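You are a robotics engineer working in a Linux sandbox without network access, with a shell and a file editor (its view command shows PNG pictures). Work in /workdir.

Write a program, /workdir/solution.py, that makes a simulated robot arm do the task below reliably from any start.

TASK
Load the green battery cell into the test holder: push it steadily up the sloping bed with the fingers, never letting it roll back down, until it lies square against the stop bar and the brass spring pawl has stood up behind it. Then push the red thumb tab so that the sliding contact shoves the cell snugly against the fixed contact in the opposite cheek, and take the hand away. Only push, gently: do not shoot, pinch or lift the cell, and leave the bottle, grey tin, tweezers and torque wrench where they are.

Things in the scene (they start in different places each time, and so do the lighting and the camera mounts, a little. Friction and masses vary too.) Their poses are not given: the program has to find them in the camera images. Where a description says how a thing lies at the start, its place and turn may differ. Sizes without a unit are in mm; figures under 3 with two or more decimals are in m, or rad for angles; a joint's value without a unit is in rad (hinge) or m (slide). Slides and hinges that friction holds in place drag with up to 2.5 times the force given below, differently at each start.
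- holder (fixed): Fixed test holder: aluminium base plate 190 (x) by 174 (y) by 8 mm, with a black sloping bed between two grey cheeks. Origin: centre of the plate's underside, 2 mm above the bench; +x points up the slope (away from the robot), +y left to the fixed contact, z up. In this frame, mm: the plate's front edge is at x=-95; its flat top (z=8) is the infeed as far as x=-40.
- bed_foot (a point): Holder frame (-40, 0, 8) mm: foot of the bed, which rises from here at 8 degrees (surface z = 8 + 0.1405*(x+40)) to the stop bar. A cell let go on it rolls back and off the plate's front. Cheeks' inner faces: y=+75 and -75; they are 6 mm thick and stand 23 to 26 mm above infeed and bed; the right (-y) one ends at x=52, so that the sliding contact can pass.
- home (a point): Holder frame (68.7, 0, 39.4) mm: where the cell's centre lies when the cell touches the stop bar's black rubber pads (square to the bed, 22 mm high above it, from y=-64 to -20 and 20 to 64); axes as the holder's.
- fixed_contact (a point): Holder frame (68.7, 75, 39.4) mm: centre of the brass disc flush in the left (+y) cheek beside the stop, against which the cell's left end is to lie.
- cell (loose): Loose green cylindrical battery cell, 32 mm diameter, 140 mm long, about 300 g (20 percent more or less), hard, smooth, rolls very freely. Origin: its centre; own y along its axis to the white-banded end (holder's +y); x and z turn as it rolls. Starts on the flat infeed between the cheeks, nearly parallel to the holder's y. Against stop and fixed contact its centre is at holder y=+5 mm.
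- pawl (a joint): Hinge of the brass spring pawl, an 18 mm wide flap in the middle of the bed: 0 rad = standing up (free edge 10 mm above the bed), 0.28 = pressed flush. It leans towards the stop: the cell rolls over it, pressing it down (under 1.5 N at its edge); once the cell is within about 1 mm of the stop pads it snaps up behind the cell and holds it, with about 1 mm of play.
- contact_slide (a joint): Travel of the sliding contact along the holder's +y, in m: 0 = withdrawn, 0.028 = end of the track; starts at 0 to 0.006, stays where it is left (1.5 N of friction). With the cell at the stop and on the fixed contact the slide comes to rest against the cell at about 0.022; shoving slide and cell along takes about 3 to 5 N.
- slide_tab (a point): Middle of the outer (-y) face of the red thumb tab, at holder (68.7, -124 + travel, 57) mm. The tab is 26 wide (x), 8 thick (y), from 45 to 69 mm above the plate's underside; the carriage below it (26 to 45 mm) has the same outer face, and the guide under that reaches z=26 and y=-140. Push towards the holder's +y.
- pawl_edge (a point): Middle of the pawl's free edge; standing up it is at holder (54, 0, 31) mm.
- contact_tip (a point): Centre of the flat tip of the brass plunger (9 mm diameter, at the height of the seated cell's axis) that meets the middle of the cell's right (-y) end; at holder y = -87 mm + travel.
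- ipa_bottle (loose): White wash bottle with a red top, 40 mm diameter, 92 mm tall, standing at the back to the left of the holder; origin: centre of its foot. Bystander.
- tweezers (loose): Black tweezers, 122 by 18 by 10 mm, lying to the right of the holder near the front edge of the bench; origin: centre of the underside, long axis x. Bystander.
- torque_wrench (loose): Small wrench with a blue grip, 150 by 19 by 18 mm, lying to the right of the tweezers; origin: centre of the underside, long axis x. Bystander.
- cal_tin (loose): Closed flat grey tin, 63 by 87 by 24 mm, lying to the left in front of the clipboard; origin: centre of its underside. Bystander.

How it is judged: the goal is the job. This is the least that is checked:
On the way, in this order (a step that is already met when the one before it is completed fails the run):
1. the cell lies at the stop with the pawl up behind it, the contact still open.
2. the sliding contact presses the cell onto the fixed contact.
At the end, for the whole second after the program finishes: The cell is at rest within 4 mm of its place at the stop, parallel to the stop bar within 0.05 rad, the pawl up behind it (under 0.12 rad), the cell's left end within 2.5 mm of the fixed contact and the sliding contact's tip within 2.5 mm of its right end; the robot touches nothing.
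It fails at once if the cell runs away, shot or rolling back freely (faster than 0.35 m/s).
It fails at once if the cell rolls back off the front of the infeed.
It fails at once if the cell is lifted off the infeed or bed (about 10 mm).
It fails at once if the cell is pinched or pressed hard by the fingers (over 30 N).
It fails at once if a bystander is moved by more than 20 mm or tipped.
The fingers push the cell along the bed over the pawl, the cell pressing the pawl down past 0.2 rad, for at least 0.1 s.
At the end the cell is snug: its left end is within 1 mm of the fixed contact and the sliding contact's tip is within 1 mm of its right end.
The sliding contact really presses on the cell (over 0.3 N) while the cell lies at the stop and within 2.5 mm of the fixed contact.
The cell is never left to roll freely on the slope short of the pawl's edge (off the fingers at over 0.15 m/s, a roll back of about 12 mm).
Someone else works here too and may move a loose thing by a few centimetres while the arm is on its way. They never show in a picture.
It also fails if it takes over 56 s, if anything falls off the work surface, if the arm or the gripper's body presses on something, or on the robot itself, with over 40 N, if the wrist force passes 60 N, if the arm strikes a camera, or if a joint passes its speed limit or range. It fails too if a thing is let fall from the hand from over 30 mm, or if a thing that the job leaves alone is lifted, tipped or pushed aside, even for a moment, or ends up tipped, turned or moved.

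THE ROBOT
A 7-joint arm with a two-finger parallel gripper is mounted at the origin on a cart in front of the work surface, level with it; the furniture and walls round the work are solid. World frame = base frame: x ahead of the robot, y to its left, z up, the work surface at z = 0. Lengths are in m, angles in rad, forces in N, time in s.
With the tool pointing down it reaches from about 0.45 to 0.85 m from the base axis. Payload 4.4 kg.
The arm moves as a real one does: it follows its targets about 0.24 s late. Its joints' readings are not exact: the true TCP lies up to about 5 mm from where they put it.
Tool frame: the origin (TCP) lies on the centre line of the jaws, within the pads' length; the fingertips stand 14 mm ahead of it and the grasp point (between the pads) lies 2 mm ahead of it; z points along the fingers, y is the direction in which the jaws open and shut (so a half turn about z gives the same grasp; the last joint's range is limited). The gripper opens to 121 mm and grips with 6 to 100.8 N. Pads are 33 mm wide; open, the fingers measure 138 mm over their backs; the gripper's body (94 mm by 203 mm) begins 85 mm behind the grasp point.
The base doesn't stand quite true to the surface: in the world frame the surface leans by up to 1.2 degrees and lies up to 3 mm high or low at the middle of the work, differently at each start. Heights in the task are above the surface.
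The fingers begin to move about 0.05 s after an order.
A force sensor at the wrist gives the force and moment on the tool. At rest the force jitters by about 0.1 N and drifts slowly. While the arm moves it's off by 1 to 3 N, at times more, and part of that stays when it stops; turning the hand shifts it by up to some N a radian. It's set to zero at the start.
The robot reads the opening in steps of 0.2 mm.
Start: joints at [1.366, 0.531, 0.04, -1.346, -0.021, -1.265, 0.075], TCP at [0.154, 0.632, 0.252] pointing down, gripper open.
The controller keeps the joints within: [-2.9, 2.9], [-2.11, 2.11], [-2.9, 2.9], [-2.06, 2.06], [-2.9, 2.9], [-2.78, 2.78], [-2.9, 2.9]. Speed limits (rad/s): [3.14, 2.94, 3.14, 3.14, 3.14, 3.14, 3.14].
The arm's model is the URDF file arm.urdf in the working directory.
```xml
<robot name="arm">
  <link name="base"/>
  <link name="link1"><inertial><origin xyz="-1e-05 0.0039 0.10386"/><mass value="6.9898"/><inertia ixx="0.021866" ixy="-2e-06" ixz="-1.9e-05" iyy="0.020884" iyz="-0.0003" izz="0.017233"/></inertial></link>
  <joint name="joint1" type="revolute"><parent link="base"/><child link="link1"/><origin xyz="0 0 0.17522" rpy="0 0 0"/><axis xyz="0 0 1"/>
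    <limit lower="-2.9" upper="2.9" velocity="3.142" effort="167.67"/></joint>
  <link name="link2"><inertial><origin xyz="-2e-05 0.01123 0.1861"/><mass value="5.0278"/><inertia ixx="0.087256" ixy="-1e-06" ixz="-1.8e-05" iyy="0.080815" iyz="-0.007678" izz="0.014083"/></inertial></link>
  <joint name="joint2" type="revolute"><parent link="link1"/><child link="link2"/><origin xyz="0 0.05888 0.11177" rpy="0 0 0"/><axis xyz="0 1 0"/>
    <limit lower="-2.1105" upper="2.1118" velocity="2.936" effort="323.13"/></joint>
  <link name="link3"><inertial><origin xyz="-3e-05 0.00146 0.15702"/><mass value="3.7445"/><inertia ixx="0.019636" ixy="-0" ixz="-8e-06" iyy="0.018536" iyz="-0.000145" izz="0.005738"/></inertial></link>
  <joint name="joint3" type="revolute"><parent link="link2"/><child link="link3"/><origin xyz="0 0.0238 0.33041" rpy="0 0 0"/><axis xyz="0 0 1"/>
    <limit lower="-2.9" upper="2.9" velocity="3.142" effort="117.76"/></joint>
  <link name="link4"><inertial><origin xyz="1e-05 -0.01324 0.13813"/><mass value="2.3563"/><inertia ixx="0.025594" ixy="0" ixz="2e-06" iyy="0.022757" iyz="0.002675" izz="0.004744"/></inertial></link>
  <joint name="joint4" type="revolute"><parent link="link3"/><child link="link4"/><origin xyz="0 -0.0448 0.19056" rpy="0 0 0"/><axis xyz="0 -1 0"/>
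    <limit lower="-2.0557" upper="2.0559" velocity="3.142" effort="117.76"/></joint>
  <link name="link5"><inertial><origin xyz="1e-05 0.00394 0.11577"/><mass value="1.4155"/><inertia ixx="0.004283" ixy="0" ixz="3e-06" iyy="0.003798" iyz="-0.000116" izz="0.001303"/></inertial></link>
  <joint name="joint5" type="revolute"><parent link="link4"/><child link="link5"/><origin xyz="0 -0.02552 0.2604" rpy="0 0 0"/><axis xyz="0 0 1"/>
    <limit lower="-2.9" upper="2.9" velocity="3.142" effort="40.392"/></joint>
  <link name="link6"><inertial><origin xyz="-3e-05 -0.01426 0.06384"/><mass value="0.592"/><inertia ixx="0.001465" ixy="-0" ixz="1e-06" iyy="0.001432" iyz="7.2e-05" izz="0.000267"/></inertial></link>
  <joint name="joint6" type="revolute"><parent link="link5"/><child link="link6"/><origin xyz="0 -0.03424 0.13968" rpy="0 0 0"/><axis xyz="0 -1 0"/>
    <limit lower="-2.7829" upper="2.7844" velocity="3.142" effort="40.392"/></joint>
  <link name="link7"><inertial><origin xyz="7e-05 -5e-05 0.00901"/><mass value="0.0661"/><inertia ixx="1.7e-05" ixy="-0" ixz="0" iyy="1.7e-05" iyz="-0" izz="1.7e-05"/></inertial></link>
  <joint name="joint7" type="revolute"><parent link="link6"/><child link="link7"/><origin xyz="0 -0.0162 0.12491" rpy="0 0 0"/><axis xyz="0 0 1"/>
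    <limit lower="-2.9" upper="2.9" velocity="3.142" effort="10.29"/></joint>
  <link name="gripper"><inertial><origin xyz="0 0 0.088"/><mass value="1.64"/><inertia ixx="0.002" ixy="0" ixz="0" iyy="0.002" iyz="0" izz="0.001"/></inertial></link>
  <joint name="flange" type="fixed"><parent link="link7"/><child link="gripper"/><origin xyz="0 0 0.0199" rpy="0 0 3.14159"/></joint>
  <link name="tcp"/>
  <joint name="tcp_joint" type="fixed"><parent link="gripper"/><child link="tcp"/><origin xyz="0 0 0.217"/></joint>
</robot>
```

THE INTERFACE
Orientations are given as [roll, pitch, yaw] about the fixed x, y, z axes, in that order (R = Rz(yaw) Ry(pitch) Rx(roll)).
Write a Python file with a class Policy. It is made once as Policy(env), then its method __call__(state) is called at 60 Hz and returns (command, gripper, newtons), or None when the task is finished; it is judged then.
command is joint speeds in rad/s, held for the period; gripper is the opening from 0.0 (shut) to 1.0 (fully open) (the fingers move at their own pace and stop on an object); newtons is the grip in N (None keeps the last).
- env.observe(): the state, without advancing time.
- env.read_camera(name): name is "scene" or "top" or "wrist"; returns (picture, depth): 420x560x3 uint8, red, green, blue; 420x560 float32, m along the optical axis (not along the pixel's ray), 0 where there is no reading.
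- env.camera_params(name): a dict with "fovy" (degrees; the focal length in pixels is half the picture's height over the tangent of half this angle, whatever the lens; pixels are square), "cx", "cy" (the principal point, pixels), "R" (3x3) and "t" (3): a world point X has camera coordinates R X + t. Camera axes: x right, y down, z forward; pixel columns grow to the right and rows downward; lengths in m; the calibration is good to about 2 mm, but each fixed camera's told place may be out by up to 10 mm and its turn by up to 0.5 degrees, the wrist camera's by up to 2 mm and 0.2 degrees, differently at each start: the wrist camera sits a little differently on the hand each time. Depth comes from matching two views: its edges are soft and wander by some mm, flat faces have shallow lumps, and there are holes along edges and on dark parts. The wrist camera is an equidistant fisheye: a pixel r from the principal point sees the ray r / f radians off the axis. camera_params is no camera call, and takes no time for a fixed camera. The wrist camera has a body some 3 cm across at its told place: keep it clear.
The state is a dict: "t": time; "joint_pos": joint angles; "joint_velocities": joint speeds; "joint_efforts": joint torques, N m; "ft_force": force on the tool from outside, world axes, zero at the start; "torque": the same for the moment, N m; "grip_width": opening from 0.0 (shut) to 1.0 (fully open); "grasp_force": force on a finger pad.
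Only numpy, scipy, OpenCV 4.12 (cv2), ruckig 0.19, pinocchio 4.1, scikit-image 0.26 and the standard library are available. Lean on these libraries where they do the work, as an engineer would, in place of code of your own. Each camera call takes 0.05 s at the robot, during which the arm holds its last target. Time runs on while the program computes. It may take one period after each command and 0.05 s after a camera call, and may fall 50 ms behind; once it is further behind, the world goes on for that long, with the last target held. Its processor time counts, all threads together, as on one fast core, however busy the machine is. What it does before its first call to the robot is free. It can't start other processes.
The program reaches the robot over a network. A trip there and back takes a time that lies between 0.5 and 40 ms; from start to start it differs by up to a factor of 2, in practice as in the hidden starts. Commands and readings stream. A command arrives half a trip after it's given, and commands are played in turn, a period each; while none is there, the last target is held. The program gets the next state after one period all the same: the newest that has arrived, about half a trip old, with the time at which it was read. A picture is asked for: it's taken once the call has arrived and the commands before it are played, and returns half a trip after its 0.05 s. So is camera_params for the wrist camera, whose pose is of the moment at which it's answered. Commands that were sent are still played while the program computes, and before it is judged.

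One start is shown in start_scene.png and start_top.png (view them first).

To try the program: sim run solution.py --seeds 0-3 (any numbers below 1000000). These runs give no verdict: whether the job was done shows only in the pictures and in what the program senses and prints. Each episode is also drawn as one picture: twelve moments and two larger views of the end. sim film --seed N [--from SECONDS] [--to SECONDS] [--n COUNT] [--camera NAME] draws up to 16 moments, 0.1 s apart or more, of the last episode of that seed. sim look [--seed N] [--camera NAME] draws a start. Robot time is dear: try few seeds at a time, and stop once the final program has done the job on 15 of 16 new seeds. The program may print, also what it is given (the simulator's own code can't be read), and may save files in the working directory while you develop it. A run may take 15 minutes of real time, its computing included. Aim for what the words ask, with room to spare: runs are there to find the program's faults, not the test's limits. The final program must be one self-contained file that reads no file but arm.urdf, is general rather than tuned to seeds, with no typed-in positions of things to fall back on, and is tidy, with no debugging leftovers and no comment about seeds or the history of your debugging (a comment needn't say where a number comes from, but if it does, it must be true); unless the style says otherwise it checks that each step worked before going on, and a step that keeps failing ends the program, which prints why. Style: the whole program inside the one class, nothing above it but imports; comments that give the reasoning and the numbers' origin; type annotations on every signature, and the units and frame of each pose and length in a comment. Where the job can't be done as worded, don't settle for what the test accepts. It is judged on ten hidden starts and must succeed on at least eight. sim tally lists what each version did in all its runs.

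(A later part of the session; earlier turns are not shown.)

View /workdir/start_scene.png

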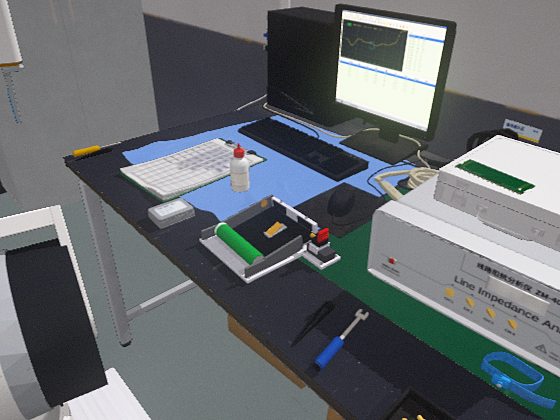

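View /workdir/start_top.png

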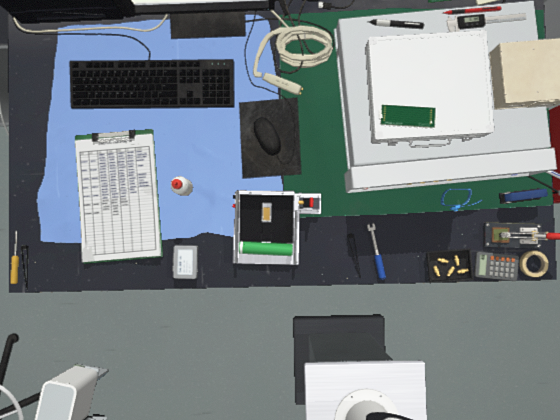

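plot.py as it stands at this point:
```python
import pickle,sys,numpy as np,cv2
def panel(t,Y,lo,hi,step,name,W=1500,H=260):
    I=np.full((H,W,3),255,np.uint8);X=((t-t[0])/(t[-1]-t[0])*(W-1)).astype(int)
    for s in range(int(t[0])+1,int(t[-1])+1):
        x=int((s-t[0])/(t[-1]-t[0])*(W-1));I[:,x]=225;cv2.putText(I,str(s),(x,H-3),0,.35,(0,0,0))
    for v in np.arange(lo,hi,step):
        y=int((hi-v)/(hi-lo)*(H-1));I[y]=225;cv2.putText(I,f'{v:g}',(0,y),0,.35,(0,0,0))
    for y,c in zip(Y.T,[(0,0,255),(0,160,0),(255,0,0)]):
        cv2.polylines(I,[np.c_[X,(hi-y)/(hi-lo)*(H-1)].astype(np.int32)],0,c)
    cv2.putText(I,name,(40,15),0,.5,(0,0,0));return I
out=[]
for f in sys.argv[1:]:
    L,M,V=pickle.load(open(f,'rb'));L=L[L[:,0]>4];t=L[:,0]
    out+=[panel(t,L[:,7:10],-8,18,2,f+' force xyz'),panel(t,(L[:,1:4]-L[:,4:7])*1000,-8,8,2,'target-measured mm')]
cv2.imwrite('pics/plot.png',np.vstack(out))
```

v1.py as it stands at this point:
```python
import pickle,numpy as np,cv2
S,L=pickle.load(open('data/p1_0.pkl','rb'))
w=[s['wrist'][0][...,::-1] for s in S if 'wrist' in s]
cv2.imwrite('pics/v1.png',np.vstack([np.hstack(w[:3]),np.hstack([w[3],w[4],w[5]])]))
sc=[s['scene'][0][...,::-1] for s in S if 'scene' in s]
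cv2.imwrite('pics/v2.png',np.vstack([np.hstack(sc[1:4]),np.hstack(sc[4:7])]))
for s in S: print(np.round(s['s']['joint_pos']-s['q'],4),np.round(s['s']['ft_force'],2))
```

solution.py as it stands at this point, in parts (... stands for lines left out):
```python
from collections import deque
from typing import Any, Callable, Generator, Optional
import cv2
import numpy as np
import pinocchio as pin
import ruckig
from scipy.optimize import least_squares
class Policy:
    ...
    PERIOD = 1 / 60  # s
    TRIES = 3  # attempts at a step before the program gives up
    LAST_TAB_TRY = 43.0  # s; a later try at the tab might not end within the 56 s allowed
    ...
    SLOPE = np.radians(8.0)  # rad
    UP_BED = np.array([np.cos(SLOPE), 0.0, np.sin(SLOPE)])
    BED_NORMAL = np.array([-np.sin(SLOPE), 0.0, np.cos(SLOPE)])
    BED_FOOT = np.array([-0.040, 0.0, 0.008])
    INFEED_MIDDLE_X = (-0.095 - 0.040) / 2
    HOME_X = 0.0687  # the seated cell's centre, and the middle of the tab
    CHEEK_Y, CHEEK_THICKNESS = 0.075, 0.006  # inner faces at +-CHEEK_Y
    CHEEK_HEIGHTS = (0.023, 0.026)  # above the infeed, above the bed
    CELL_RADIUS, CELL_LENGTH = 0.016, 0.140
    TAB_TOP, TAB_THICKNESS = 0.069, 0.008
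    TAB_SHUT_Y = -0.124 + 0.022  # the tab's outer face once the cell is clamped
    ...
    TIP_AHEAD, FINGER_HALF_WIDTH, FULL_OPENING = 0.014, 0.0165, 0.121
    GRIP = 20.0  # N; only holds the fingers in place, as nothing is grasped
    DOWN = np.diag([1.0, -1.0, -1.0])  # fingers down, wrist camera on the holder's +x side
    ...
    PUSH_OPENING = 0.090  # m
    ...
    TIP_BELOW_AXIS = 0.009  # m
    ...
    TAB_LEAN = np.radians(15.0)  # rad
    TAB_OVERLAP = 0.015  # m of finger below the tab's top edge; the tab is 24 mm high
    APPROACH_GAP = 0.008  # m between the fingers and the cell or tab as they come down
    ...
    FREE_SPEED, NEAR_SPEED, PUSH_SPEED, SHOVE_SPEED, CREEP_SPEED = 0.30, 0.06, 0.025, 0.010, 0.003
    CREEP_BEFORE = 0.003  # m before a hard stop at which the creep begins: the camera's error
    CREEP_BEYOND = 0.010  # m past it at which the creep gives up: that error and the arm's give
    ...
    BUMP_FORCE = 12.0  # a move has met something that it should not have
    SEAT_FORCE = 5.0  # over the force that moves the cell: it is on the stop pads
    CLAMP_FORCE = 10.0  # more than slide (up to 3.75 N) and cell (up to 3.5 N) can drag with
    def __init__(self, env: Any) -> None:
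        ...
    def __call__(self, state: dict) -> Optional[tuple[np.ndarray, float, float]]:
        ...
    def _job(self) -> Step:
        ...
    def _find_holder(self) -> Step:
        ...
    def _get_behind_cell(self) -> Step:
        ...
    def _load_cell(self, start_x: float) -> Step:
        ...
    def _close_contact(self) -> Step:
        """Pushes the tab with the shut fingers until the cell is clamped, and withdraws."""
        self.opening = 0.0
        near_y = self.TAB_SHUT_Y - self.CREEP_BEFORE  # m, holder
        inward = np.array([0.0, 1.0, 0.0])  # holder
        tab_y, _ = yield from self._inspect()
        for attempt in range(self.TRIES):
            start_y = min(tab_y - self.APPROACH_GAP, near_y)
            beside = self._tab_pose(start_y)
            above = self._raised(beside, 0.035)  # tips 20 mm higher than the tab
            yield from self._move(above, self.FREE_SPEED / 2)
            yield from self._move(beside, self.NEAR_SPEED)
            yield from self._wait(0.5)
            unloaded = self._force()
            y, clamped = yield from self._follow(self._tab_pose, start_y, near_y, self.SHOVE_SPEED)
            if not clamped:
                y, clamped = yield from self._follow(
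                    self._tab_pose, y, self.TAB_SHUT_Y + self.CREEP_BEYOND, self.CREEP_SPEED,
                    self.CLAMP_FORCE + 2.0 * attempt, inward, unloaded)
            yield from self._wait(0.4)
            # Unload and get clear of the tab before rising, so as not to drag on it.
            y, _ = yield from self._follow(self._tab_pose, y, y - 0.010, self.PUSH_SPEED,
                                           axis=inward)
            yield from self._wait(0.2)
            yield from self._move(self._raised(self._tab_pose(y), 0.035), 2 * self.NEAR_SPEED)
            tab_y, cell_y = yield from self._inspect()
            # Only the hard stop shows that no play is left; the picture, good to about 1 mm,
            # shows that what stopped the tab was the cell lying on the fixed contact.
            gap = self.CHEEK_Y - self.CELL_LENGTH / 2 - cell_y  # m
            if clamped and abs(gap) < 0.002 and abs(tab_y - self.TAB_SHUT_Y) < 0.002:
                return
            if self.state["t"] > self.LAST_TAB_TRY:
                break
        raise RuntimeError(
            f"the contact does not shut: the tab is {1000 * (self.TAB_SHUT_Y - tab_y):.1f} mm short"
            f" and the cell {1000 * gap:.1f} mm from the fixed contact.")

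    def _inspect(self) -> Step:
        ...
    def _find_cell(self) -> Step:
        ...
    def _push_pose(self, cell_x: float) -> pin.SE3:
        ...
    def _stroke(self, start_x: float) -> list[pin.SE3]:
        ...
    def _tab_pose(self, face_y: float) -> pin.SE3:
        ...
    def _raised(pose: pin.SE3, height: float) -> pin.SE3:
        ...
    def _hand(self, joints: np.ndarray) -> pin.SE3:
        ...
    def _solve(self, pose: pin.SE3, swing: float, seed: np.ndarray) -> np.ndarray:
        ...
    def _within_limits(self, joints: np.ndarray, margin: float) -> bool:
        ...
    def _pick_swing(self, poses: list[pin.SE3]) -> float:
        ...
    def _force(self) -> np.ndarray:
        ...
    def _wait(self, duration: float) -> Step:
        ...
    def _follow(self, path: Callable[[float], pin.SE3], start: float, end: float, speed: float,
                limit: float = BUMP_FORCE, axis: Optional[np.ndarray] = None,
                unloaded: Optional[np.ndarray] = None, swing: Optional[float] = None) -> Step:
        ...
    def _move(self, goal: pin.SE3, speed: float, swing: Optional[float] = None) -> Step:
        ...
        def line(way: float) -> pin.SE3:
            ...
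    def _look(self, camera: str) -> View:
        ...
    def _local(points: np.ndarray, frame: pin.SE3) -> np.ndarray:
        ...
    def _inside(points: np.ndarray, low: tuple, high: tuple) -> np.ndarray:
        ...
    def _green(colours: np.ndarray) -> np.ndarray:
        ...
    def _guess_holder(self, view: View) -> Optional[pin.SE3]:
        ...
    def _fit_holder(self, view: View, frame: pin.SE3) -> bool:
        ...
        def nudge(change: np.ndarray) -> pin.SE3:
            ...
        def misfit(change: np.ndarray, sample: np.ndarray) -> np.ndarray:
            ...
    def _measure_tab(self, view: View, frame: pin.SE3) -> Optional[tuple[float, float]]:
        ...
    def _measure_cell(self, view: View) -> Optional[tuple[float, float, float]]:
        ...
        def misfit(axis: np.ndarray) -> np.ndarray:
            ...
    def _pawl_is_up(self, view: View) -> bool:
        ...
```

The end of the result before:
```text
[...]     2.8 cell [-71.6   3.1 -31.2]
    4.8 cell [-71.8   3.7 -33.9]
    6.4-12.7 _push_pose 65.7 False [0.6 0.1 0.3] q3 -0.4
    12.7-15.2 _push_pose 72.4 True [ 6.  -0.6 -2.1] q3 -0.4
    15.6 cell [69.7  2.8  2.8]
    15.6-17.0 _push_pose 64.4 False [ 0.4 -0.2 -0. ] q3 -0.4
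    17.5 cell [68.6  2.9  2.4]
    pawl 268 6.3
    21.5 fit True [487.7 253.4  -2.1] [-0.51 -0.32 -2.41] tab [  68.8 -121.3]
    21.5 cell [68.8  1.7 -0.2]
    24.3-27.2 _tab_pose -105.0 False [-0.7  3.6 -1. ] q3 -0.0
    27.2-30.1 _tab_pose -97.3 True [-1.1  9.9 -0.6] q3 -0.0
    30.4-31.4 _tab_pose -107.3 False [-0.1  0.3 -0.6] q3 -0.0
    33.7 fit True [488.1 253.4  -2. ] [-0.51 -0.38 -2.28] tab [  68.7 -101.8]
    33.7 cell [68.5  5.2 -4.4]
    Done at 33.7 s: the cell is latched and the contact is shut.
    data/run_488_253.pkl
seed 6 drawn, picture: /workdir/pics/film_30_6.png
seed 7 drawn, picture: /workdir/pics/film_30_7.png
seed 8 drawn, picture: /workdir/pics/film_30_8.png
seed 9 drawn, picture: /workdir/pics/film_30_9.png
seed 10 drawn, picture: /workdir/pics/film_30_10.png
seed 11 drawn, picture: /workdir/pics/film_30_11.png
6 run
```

```bash
cd /workdir; cat > v7.py <<'E'
import pickle,glob,numpy as np,cv2
rows=[]
for f in sorted(glob.glob('data/tops_*'))[:8]:
    T=pickle.load(open(f,'rb'));r=[]
    for i in (0,1,3,4,len(T)-1):
        t,im=T[i];a=cv2.addWeighted(im,.6,T[0][1],.4,0)[140:300,120:420,::-1].copy();cv2.putText(a,f'{f[10:17]} {t:.1f}',(2,12),0,.4,(0,255,255));r.append(a)
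    rows.append(np.hstack(r))
cv2.imwrite('pics/v1.png',np.vstack(rows))
E
python3 v7.py; sim film --seed 11 --from 6 --to 18 --n 12 --camera wrist
```

View /workdir/pics/v1.png

```text
picture: /workdir/pics/part_0_11.png
```

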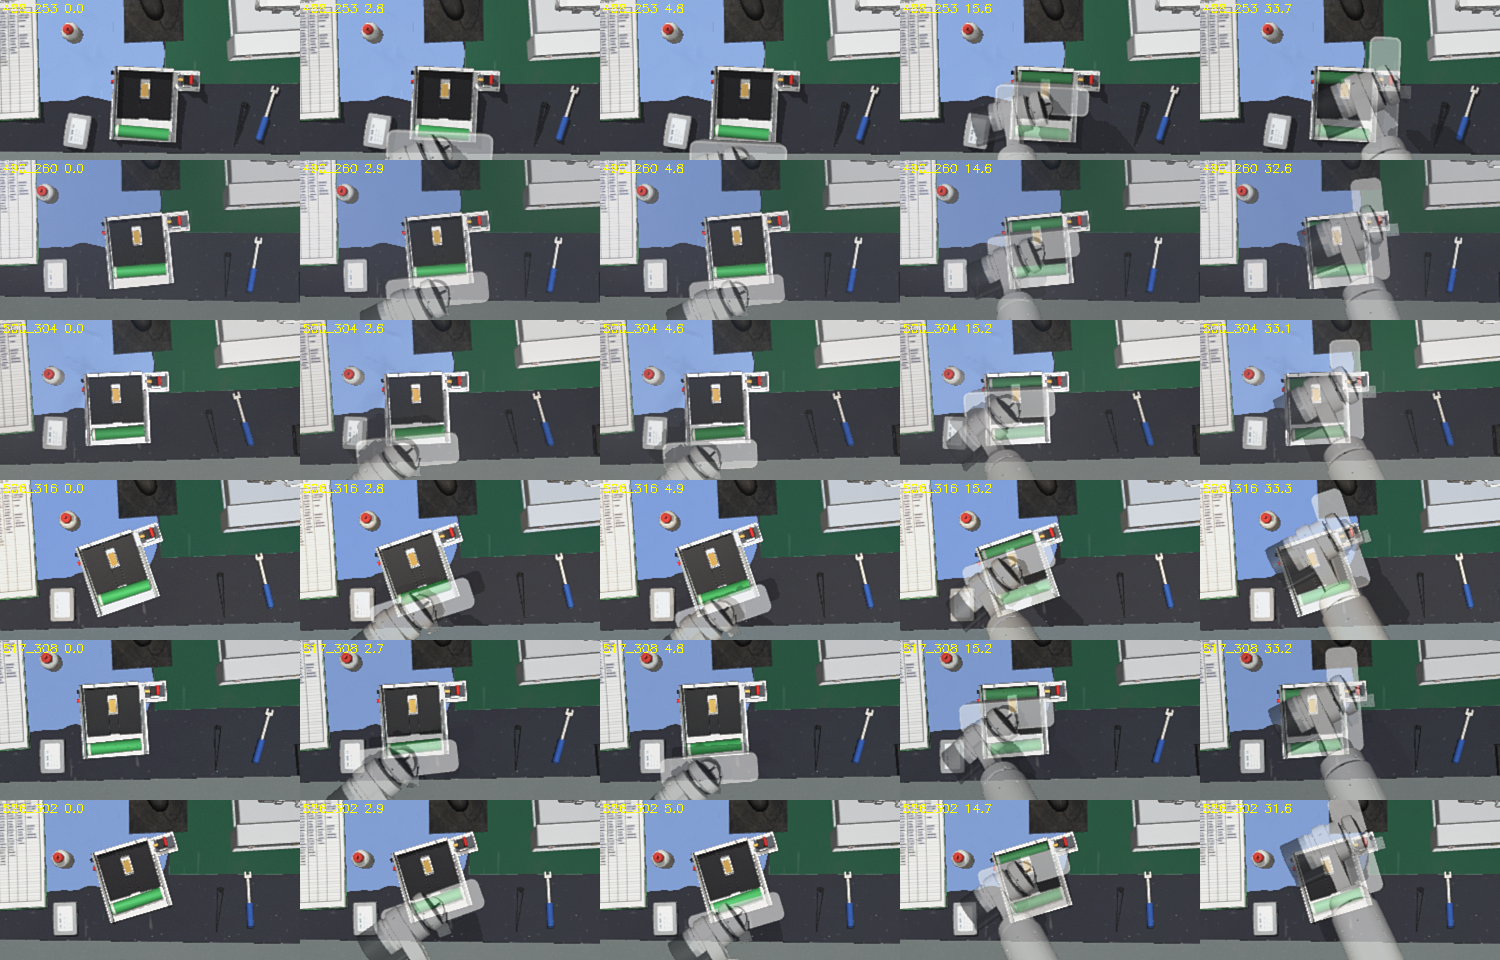

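View /workdir/pics/part_0_11.png

```bash
cd /workdir; python3 plot.py data/run_488_253.pkl data/run_500_304.pkl data/run_526_302.pkl; sim film --seed 5 --from 22 --to 31 --n 4 --camera scene
```

View /workdir/pics/plot.png

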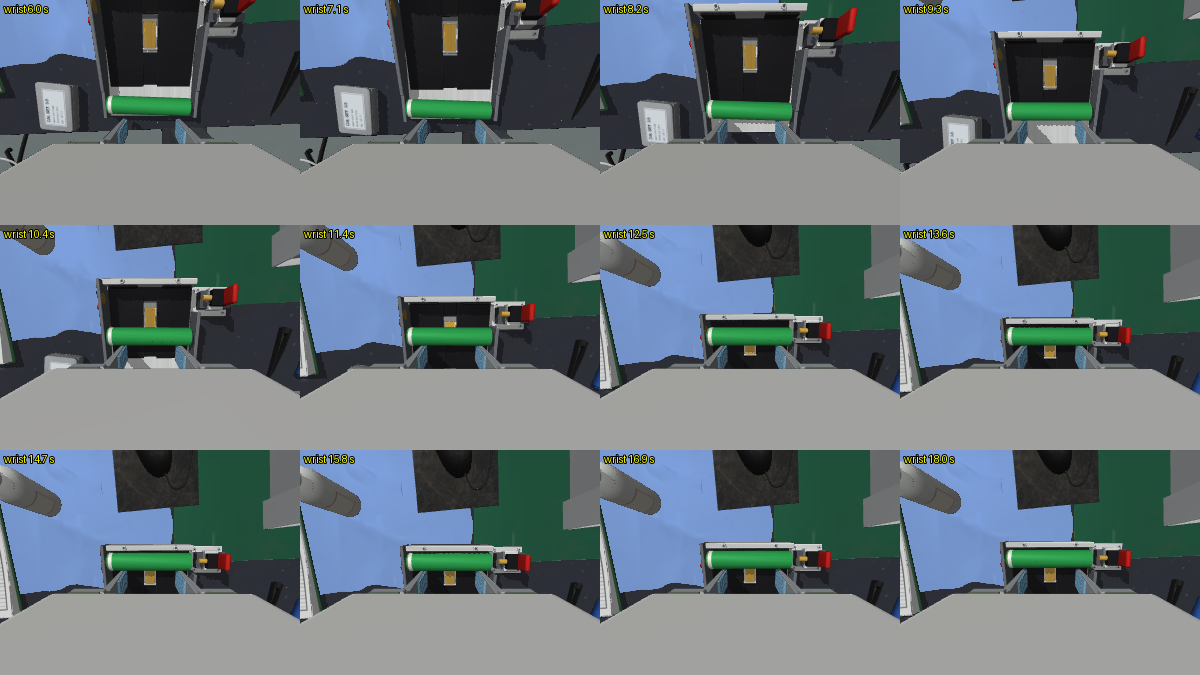

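```text
picture: /workdir/pics/part_1_5.png
```

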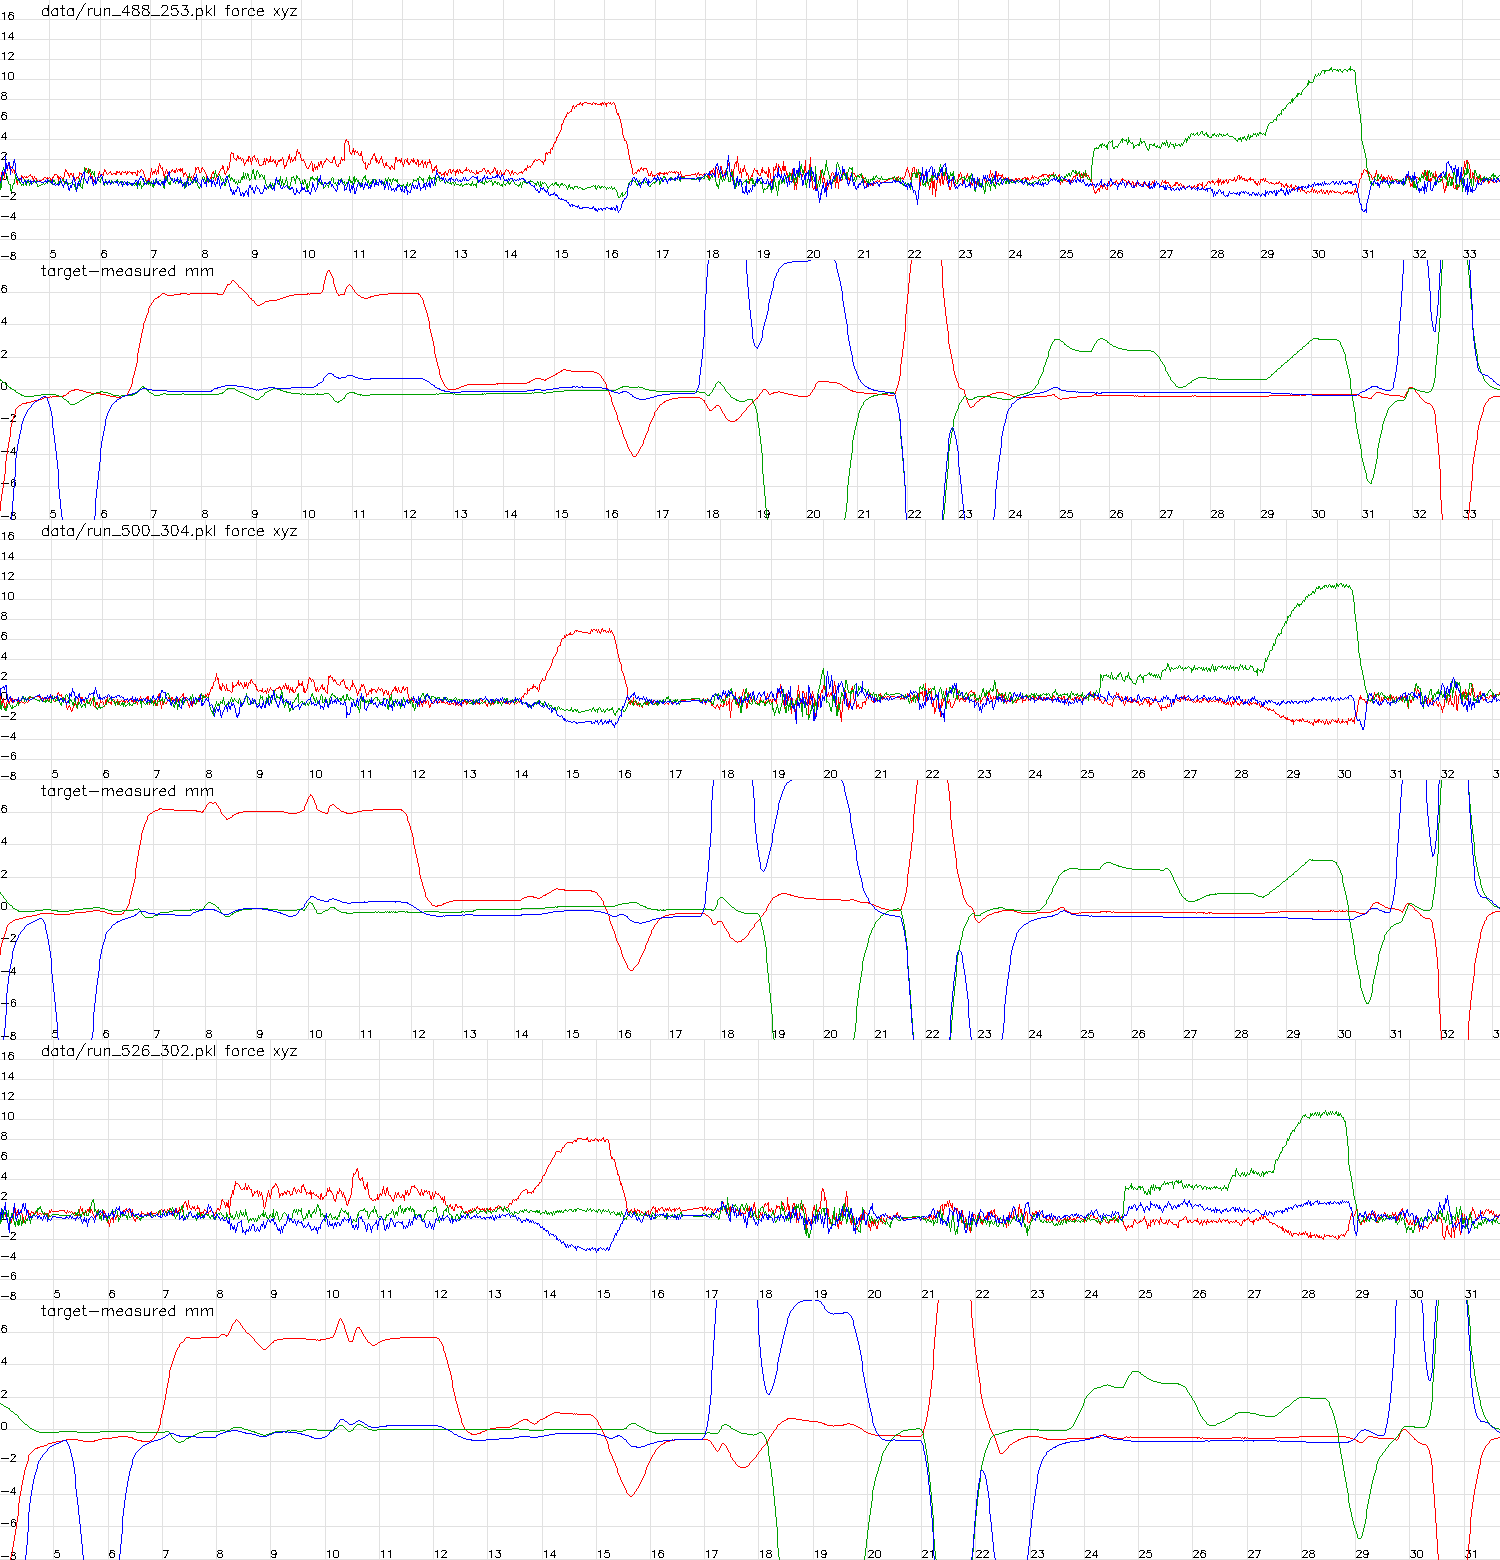

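View /workdir/pics/part_1_5.png

```bash
cd /workdir; python3 - <<'E'
s=open('solution.py').read()
def rep(a,b):
    global s
    assert s.count(a)==1,a
    s=s.replace(a,b)
rep('''            # shows that what stopped the tab was the cell lying on the fixed contact.
            gap = self.CHEEK_Y - self.CELL_LENGTH / 2 - cell_y  # m
            if clamped and abs(gap) < 0.002 and abs(tab_y - self.TAB_SHUT_Y) < 0.002:
''','''            # shows that what stopped the tab was the cell lying on the fixed contact, and not
            # the end of its track 6 mm further on.
            gap = self.CHEEK_Y - self.CELL_LENGTH / 2 - cell_y  # m
            if clamped and gap < 0.0015 and -0.0015 < tab_y - self.TAB_SHUT_Y < 0.003:
''')
open('solution.py','w').write(s)
E
cat > sweep.py <<'E'
import numpy as np,pinocchio as pin,itertools
from solution import Policy
class Env:
    def observe(s): return dict(t=0,joint_pos=np.array([1.366,0.531,0.04,-1.346,-0.021,-1.265,0.075]),ft_force=np.zeros(3))
for x,y,yaw in itertools.product((.45,.57),(.20,.35),(-8,28)):
  for cx in (-.08,):
    P=Policy(Env());P.holder=pin.SE3(pin.rpy.rpyToMatrix(0,0,np.radians(yaw)),np.array([x,y,.002]));vm=0;qs=[]
    def run(g):
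        global vm
        for q in g: vm=max(vm,np.abs(q-P.target).max()*60);P.target=q;qs.append(q)
    try:
        lo=pin.SE3(P.DOWN,np.array([-.08,-.01,.16]));run(P._move(lo,.3,P._pick_swing([lo,*P._stroke(P.INFEED_MIDDLE_X)])))
        b=P._push_pose(cx-.008);sw=P._pick_swing(P._stroke(cx-.008));run(P._move(P._raised(b,.04),.15,sw));run(P._move(b,.06))
        run(P._follow(P._push_pose,cx-.008,.078,.025));run(P._move(P._raised(P._push_pose(.06),.07),.12))
        lo=pin.SE3(pin.rpy.rpyToMatrix(0,0,np.pi/2)@P.DOWN,np.array([.03,-.085,.16]));run(P._move(lo,.3,P._pick_swing([lo,P._tab_pose(-.132),P._tab_pose(-.102)])))
        b=P._tab_pose(-.132);run(P._move(P._raised(b,.035),.15));run(P._move(b,.06));run(P._follow(P._tab_pose,-.132,-.092,.01))
        print(x,y,yaw,'ok swing',round(sw,1),'vmax',round(vm,2),'t',len(qs)/60,np.round(np.abs(qs).max(0),2))
    except RuntimeError as e: print(x,y,yaw,e,len(qs)/60)
E
python3 sweep.py
cat solution.py devtail.py > dev.py; echo "    CREEP_BEFORE=0.012; CREEP_BEYOND=-0.006" >> dev.py; sim run dev.py --seeds 12
```

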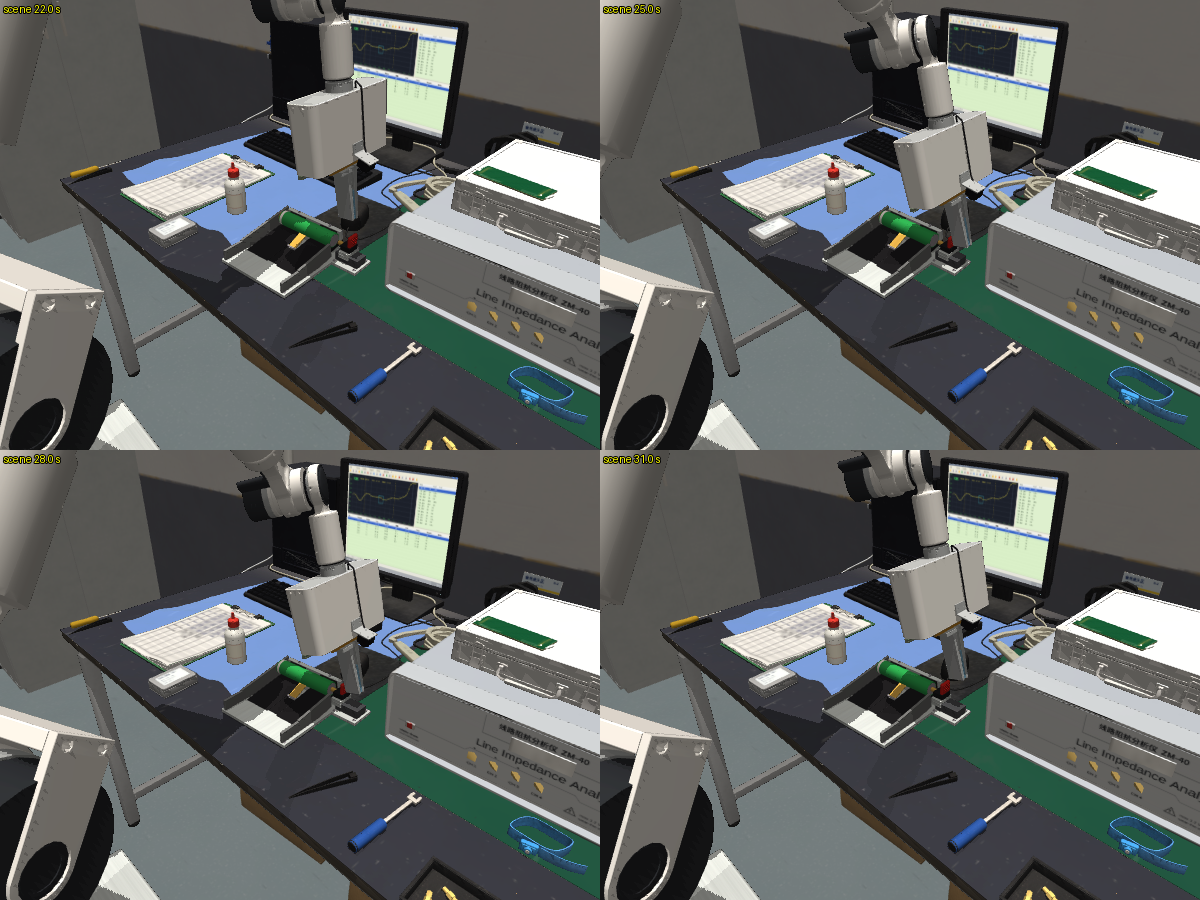

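```text
0.45 0.2 -8 ok swing -1.2 vmax 0.89 t 21.4 [1.41 1.13 1.2  2.01 1.28 1.26 1.12]
0.45 0.2 28 the holder is too near the arm's base. 2.283333333333333
0.45 0.35 -8 ok swing 0.0 vmax 1.26 t 21.25 [1.37 0.66 0.04 2.01 0.25 1.26 1.17]
0.45 0.35 28 ok swing -0.4 vmax 0.98 t 21.15 [1.37 0.74 0.4  2.01 0.44 1.26 1.48]
0.57 0.2 -8 ok swing 0.0 vmax 1.25 t 21.616666666666667 [1.37 0.73 0.04 2.   0.29 1.26 1.18]
0.57 0.2 28 ok swing -0.1 vmax 1.1 t 21.766666666666666 [1.37 0.76 0.1  2.01 0.34 1.26 1.79]
0.57 0.35 -8 ok swing 0.0 vmax 1.21 t 21.266666666666666 [1.37 0.82 0.04 1.77 0.24 1.26 0.96]
0.57 0.35 28 ok swing 0.0 vmax 1.17 t 21.4 [1.37 0.85 0.04 1.86 0.31 1.26 1.58]
seed 12: ran (36.85 s, 0.57 s of it while the program computed)
  peaks (forces smoothed over 0.04 s; joint_speed as a share of its limit): {'wrist_N': 3.84, 'joint_speed': 0.17}
  printed:
    2.8 fit True [530.7 276.1   4.1] [-0.62 -0.52  1.48] tab [  68.5 -122.5]
    2.8 cell [-66.1  -0.5 -42.8]
    4.8 cell [-66.1  -1.4 -38. ]
    6.5-12.2 _push_pose 56.7 False [ 2.  -0.2 -0.4] q3 0.0
    12.2-14.7 _push_pose 62.7 False [ 0.9 -0.6 -0.5] q3 0.0
    15.1 cell [63.8 -1.9 -2.5]
    15.1-16.6 _push_pose 54.7 False [ 0.5 -0.7 -0.1] q3 0.0
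    17.1 cell [56.  -2.2 -2.9]
    17.1-17.8 _push_pose 56.7 False [ 1.5 -0.  -0.4] q3 0.0
    17.8-20.3 _push_pose 62.7 False [ 0.5 -0.9 -0.8] q3 0.0
    20.7 cell [63.9 -1.4 -2.8]
    20.7-22.2 _push_pose 54.7 False [ 0.5 -0.7 -0.2] q3 0.0
    22.7 cell [56.  -1.9 -3.1]
    22.7-23.4 _push_pose 56.7 False [ 1.5 -0.4 -0.4] q3 0.0
    23.4-25.9 _push_pose 62.7 False [ 1.4 -1.1 -0.4] q3 0.0
    26.3 cell [63.8 -2.1 -2.6]
    26.3-27.8 _push_pose 54.7 False [ 0.9 -0.6 -0.1] q3 0.0
    28.3 cell [55.9 -1.8 -3.4]
    28.3-33.0 _push_pose -45.0 False [ 0.8 -0.5 -0.1] q3 0.0
    Giving up at 35.5 s: the cell does not reach the stop.
    data/run_530_276.pkl
seed 12 drawn, picture: /workdir/pics/film_31_12.png
1 run
```

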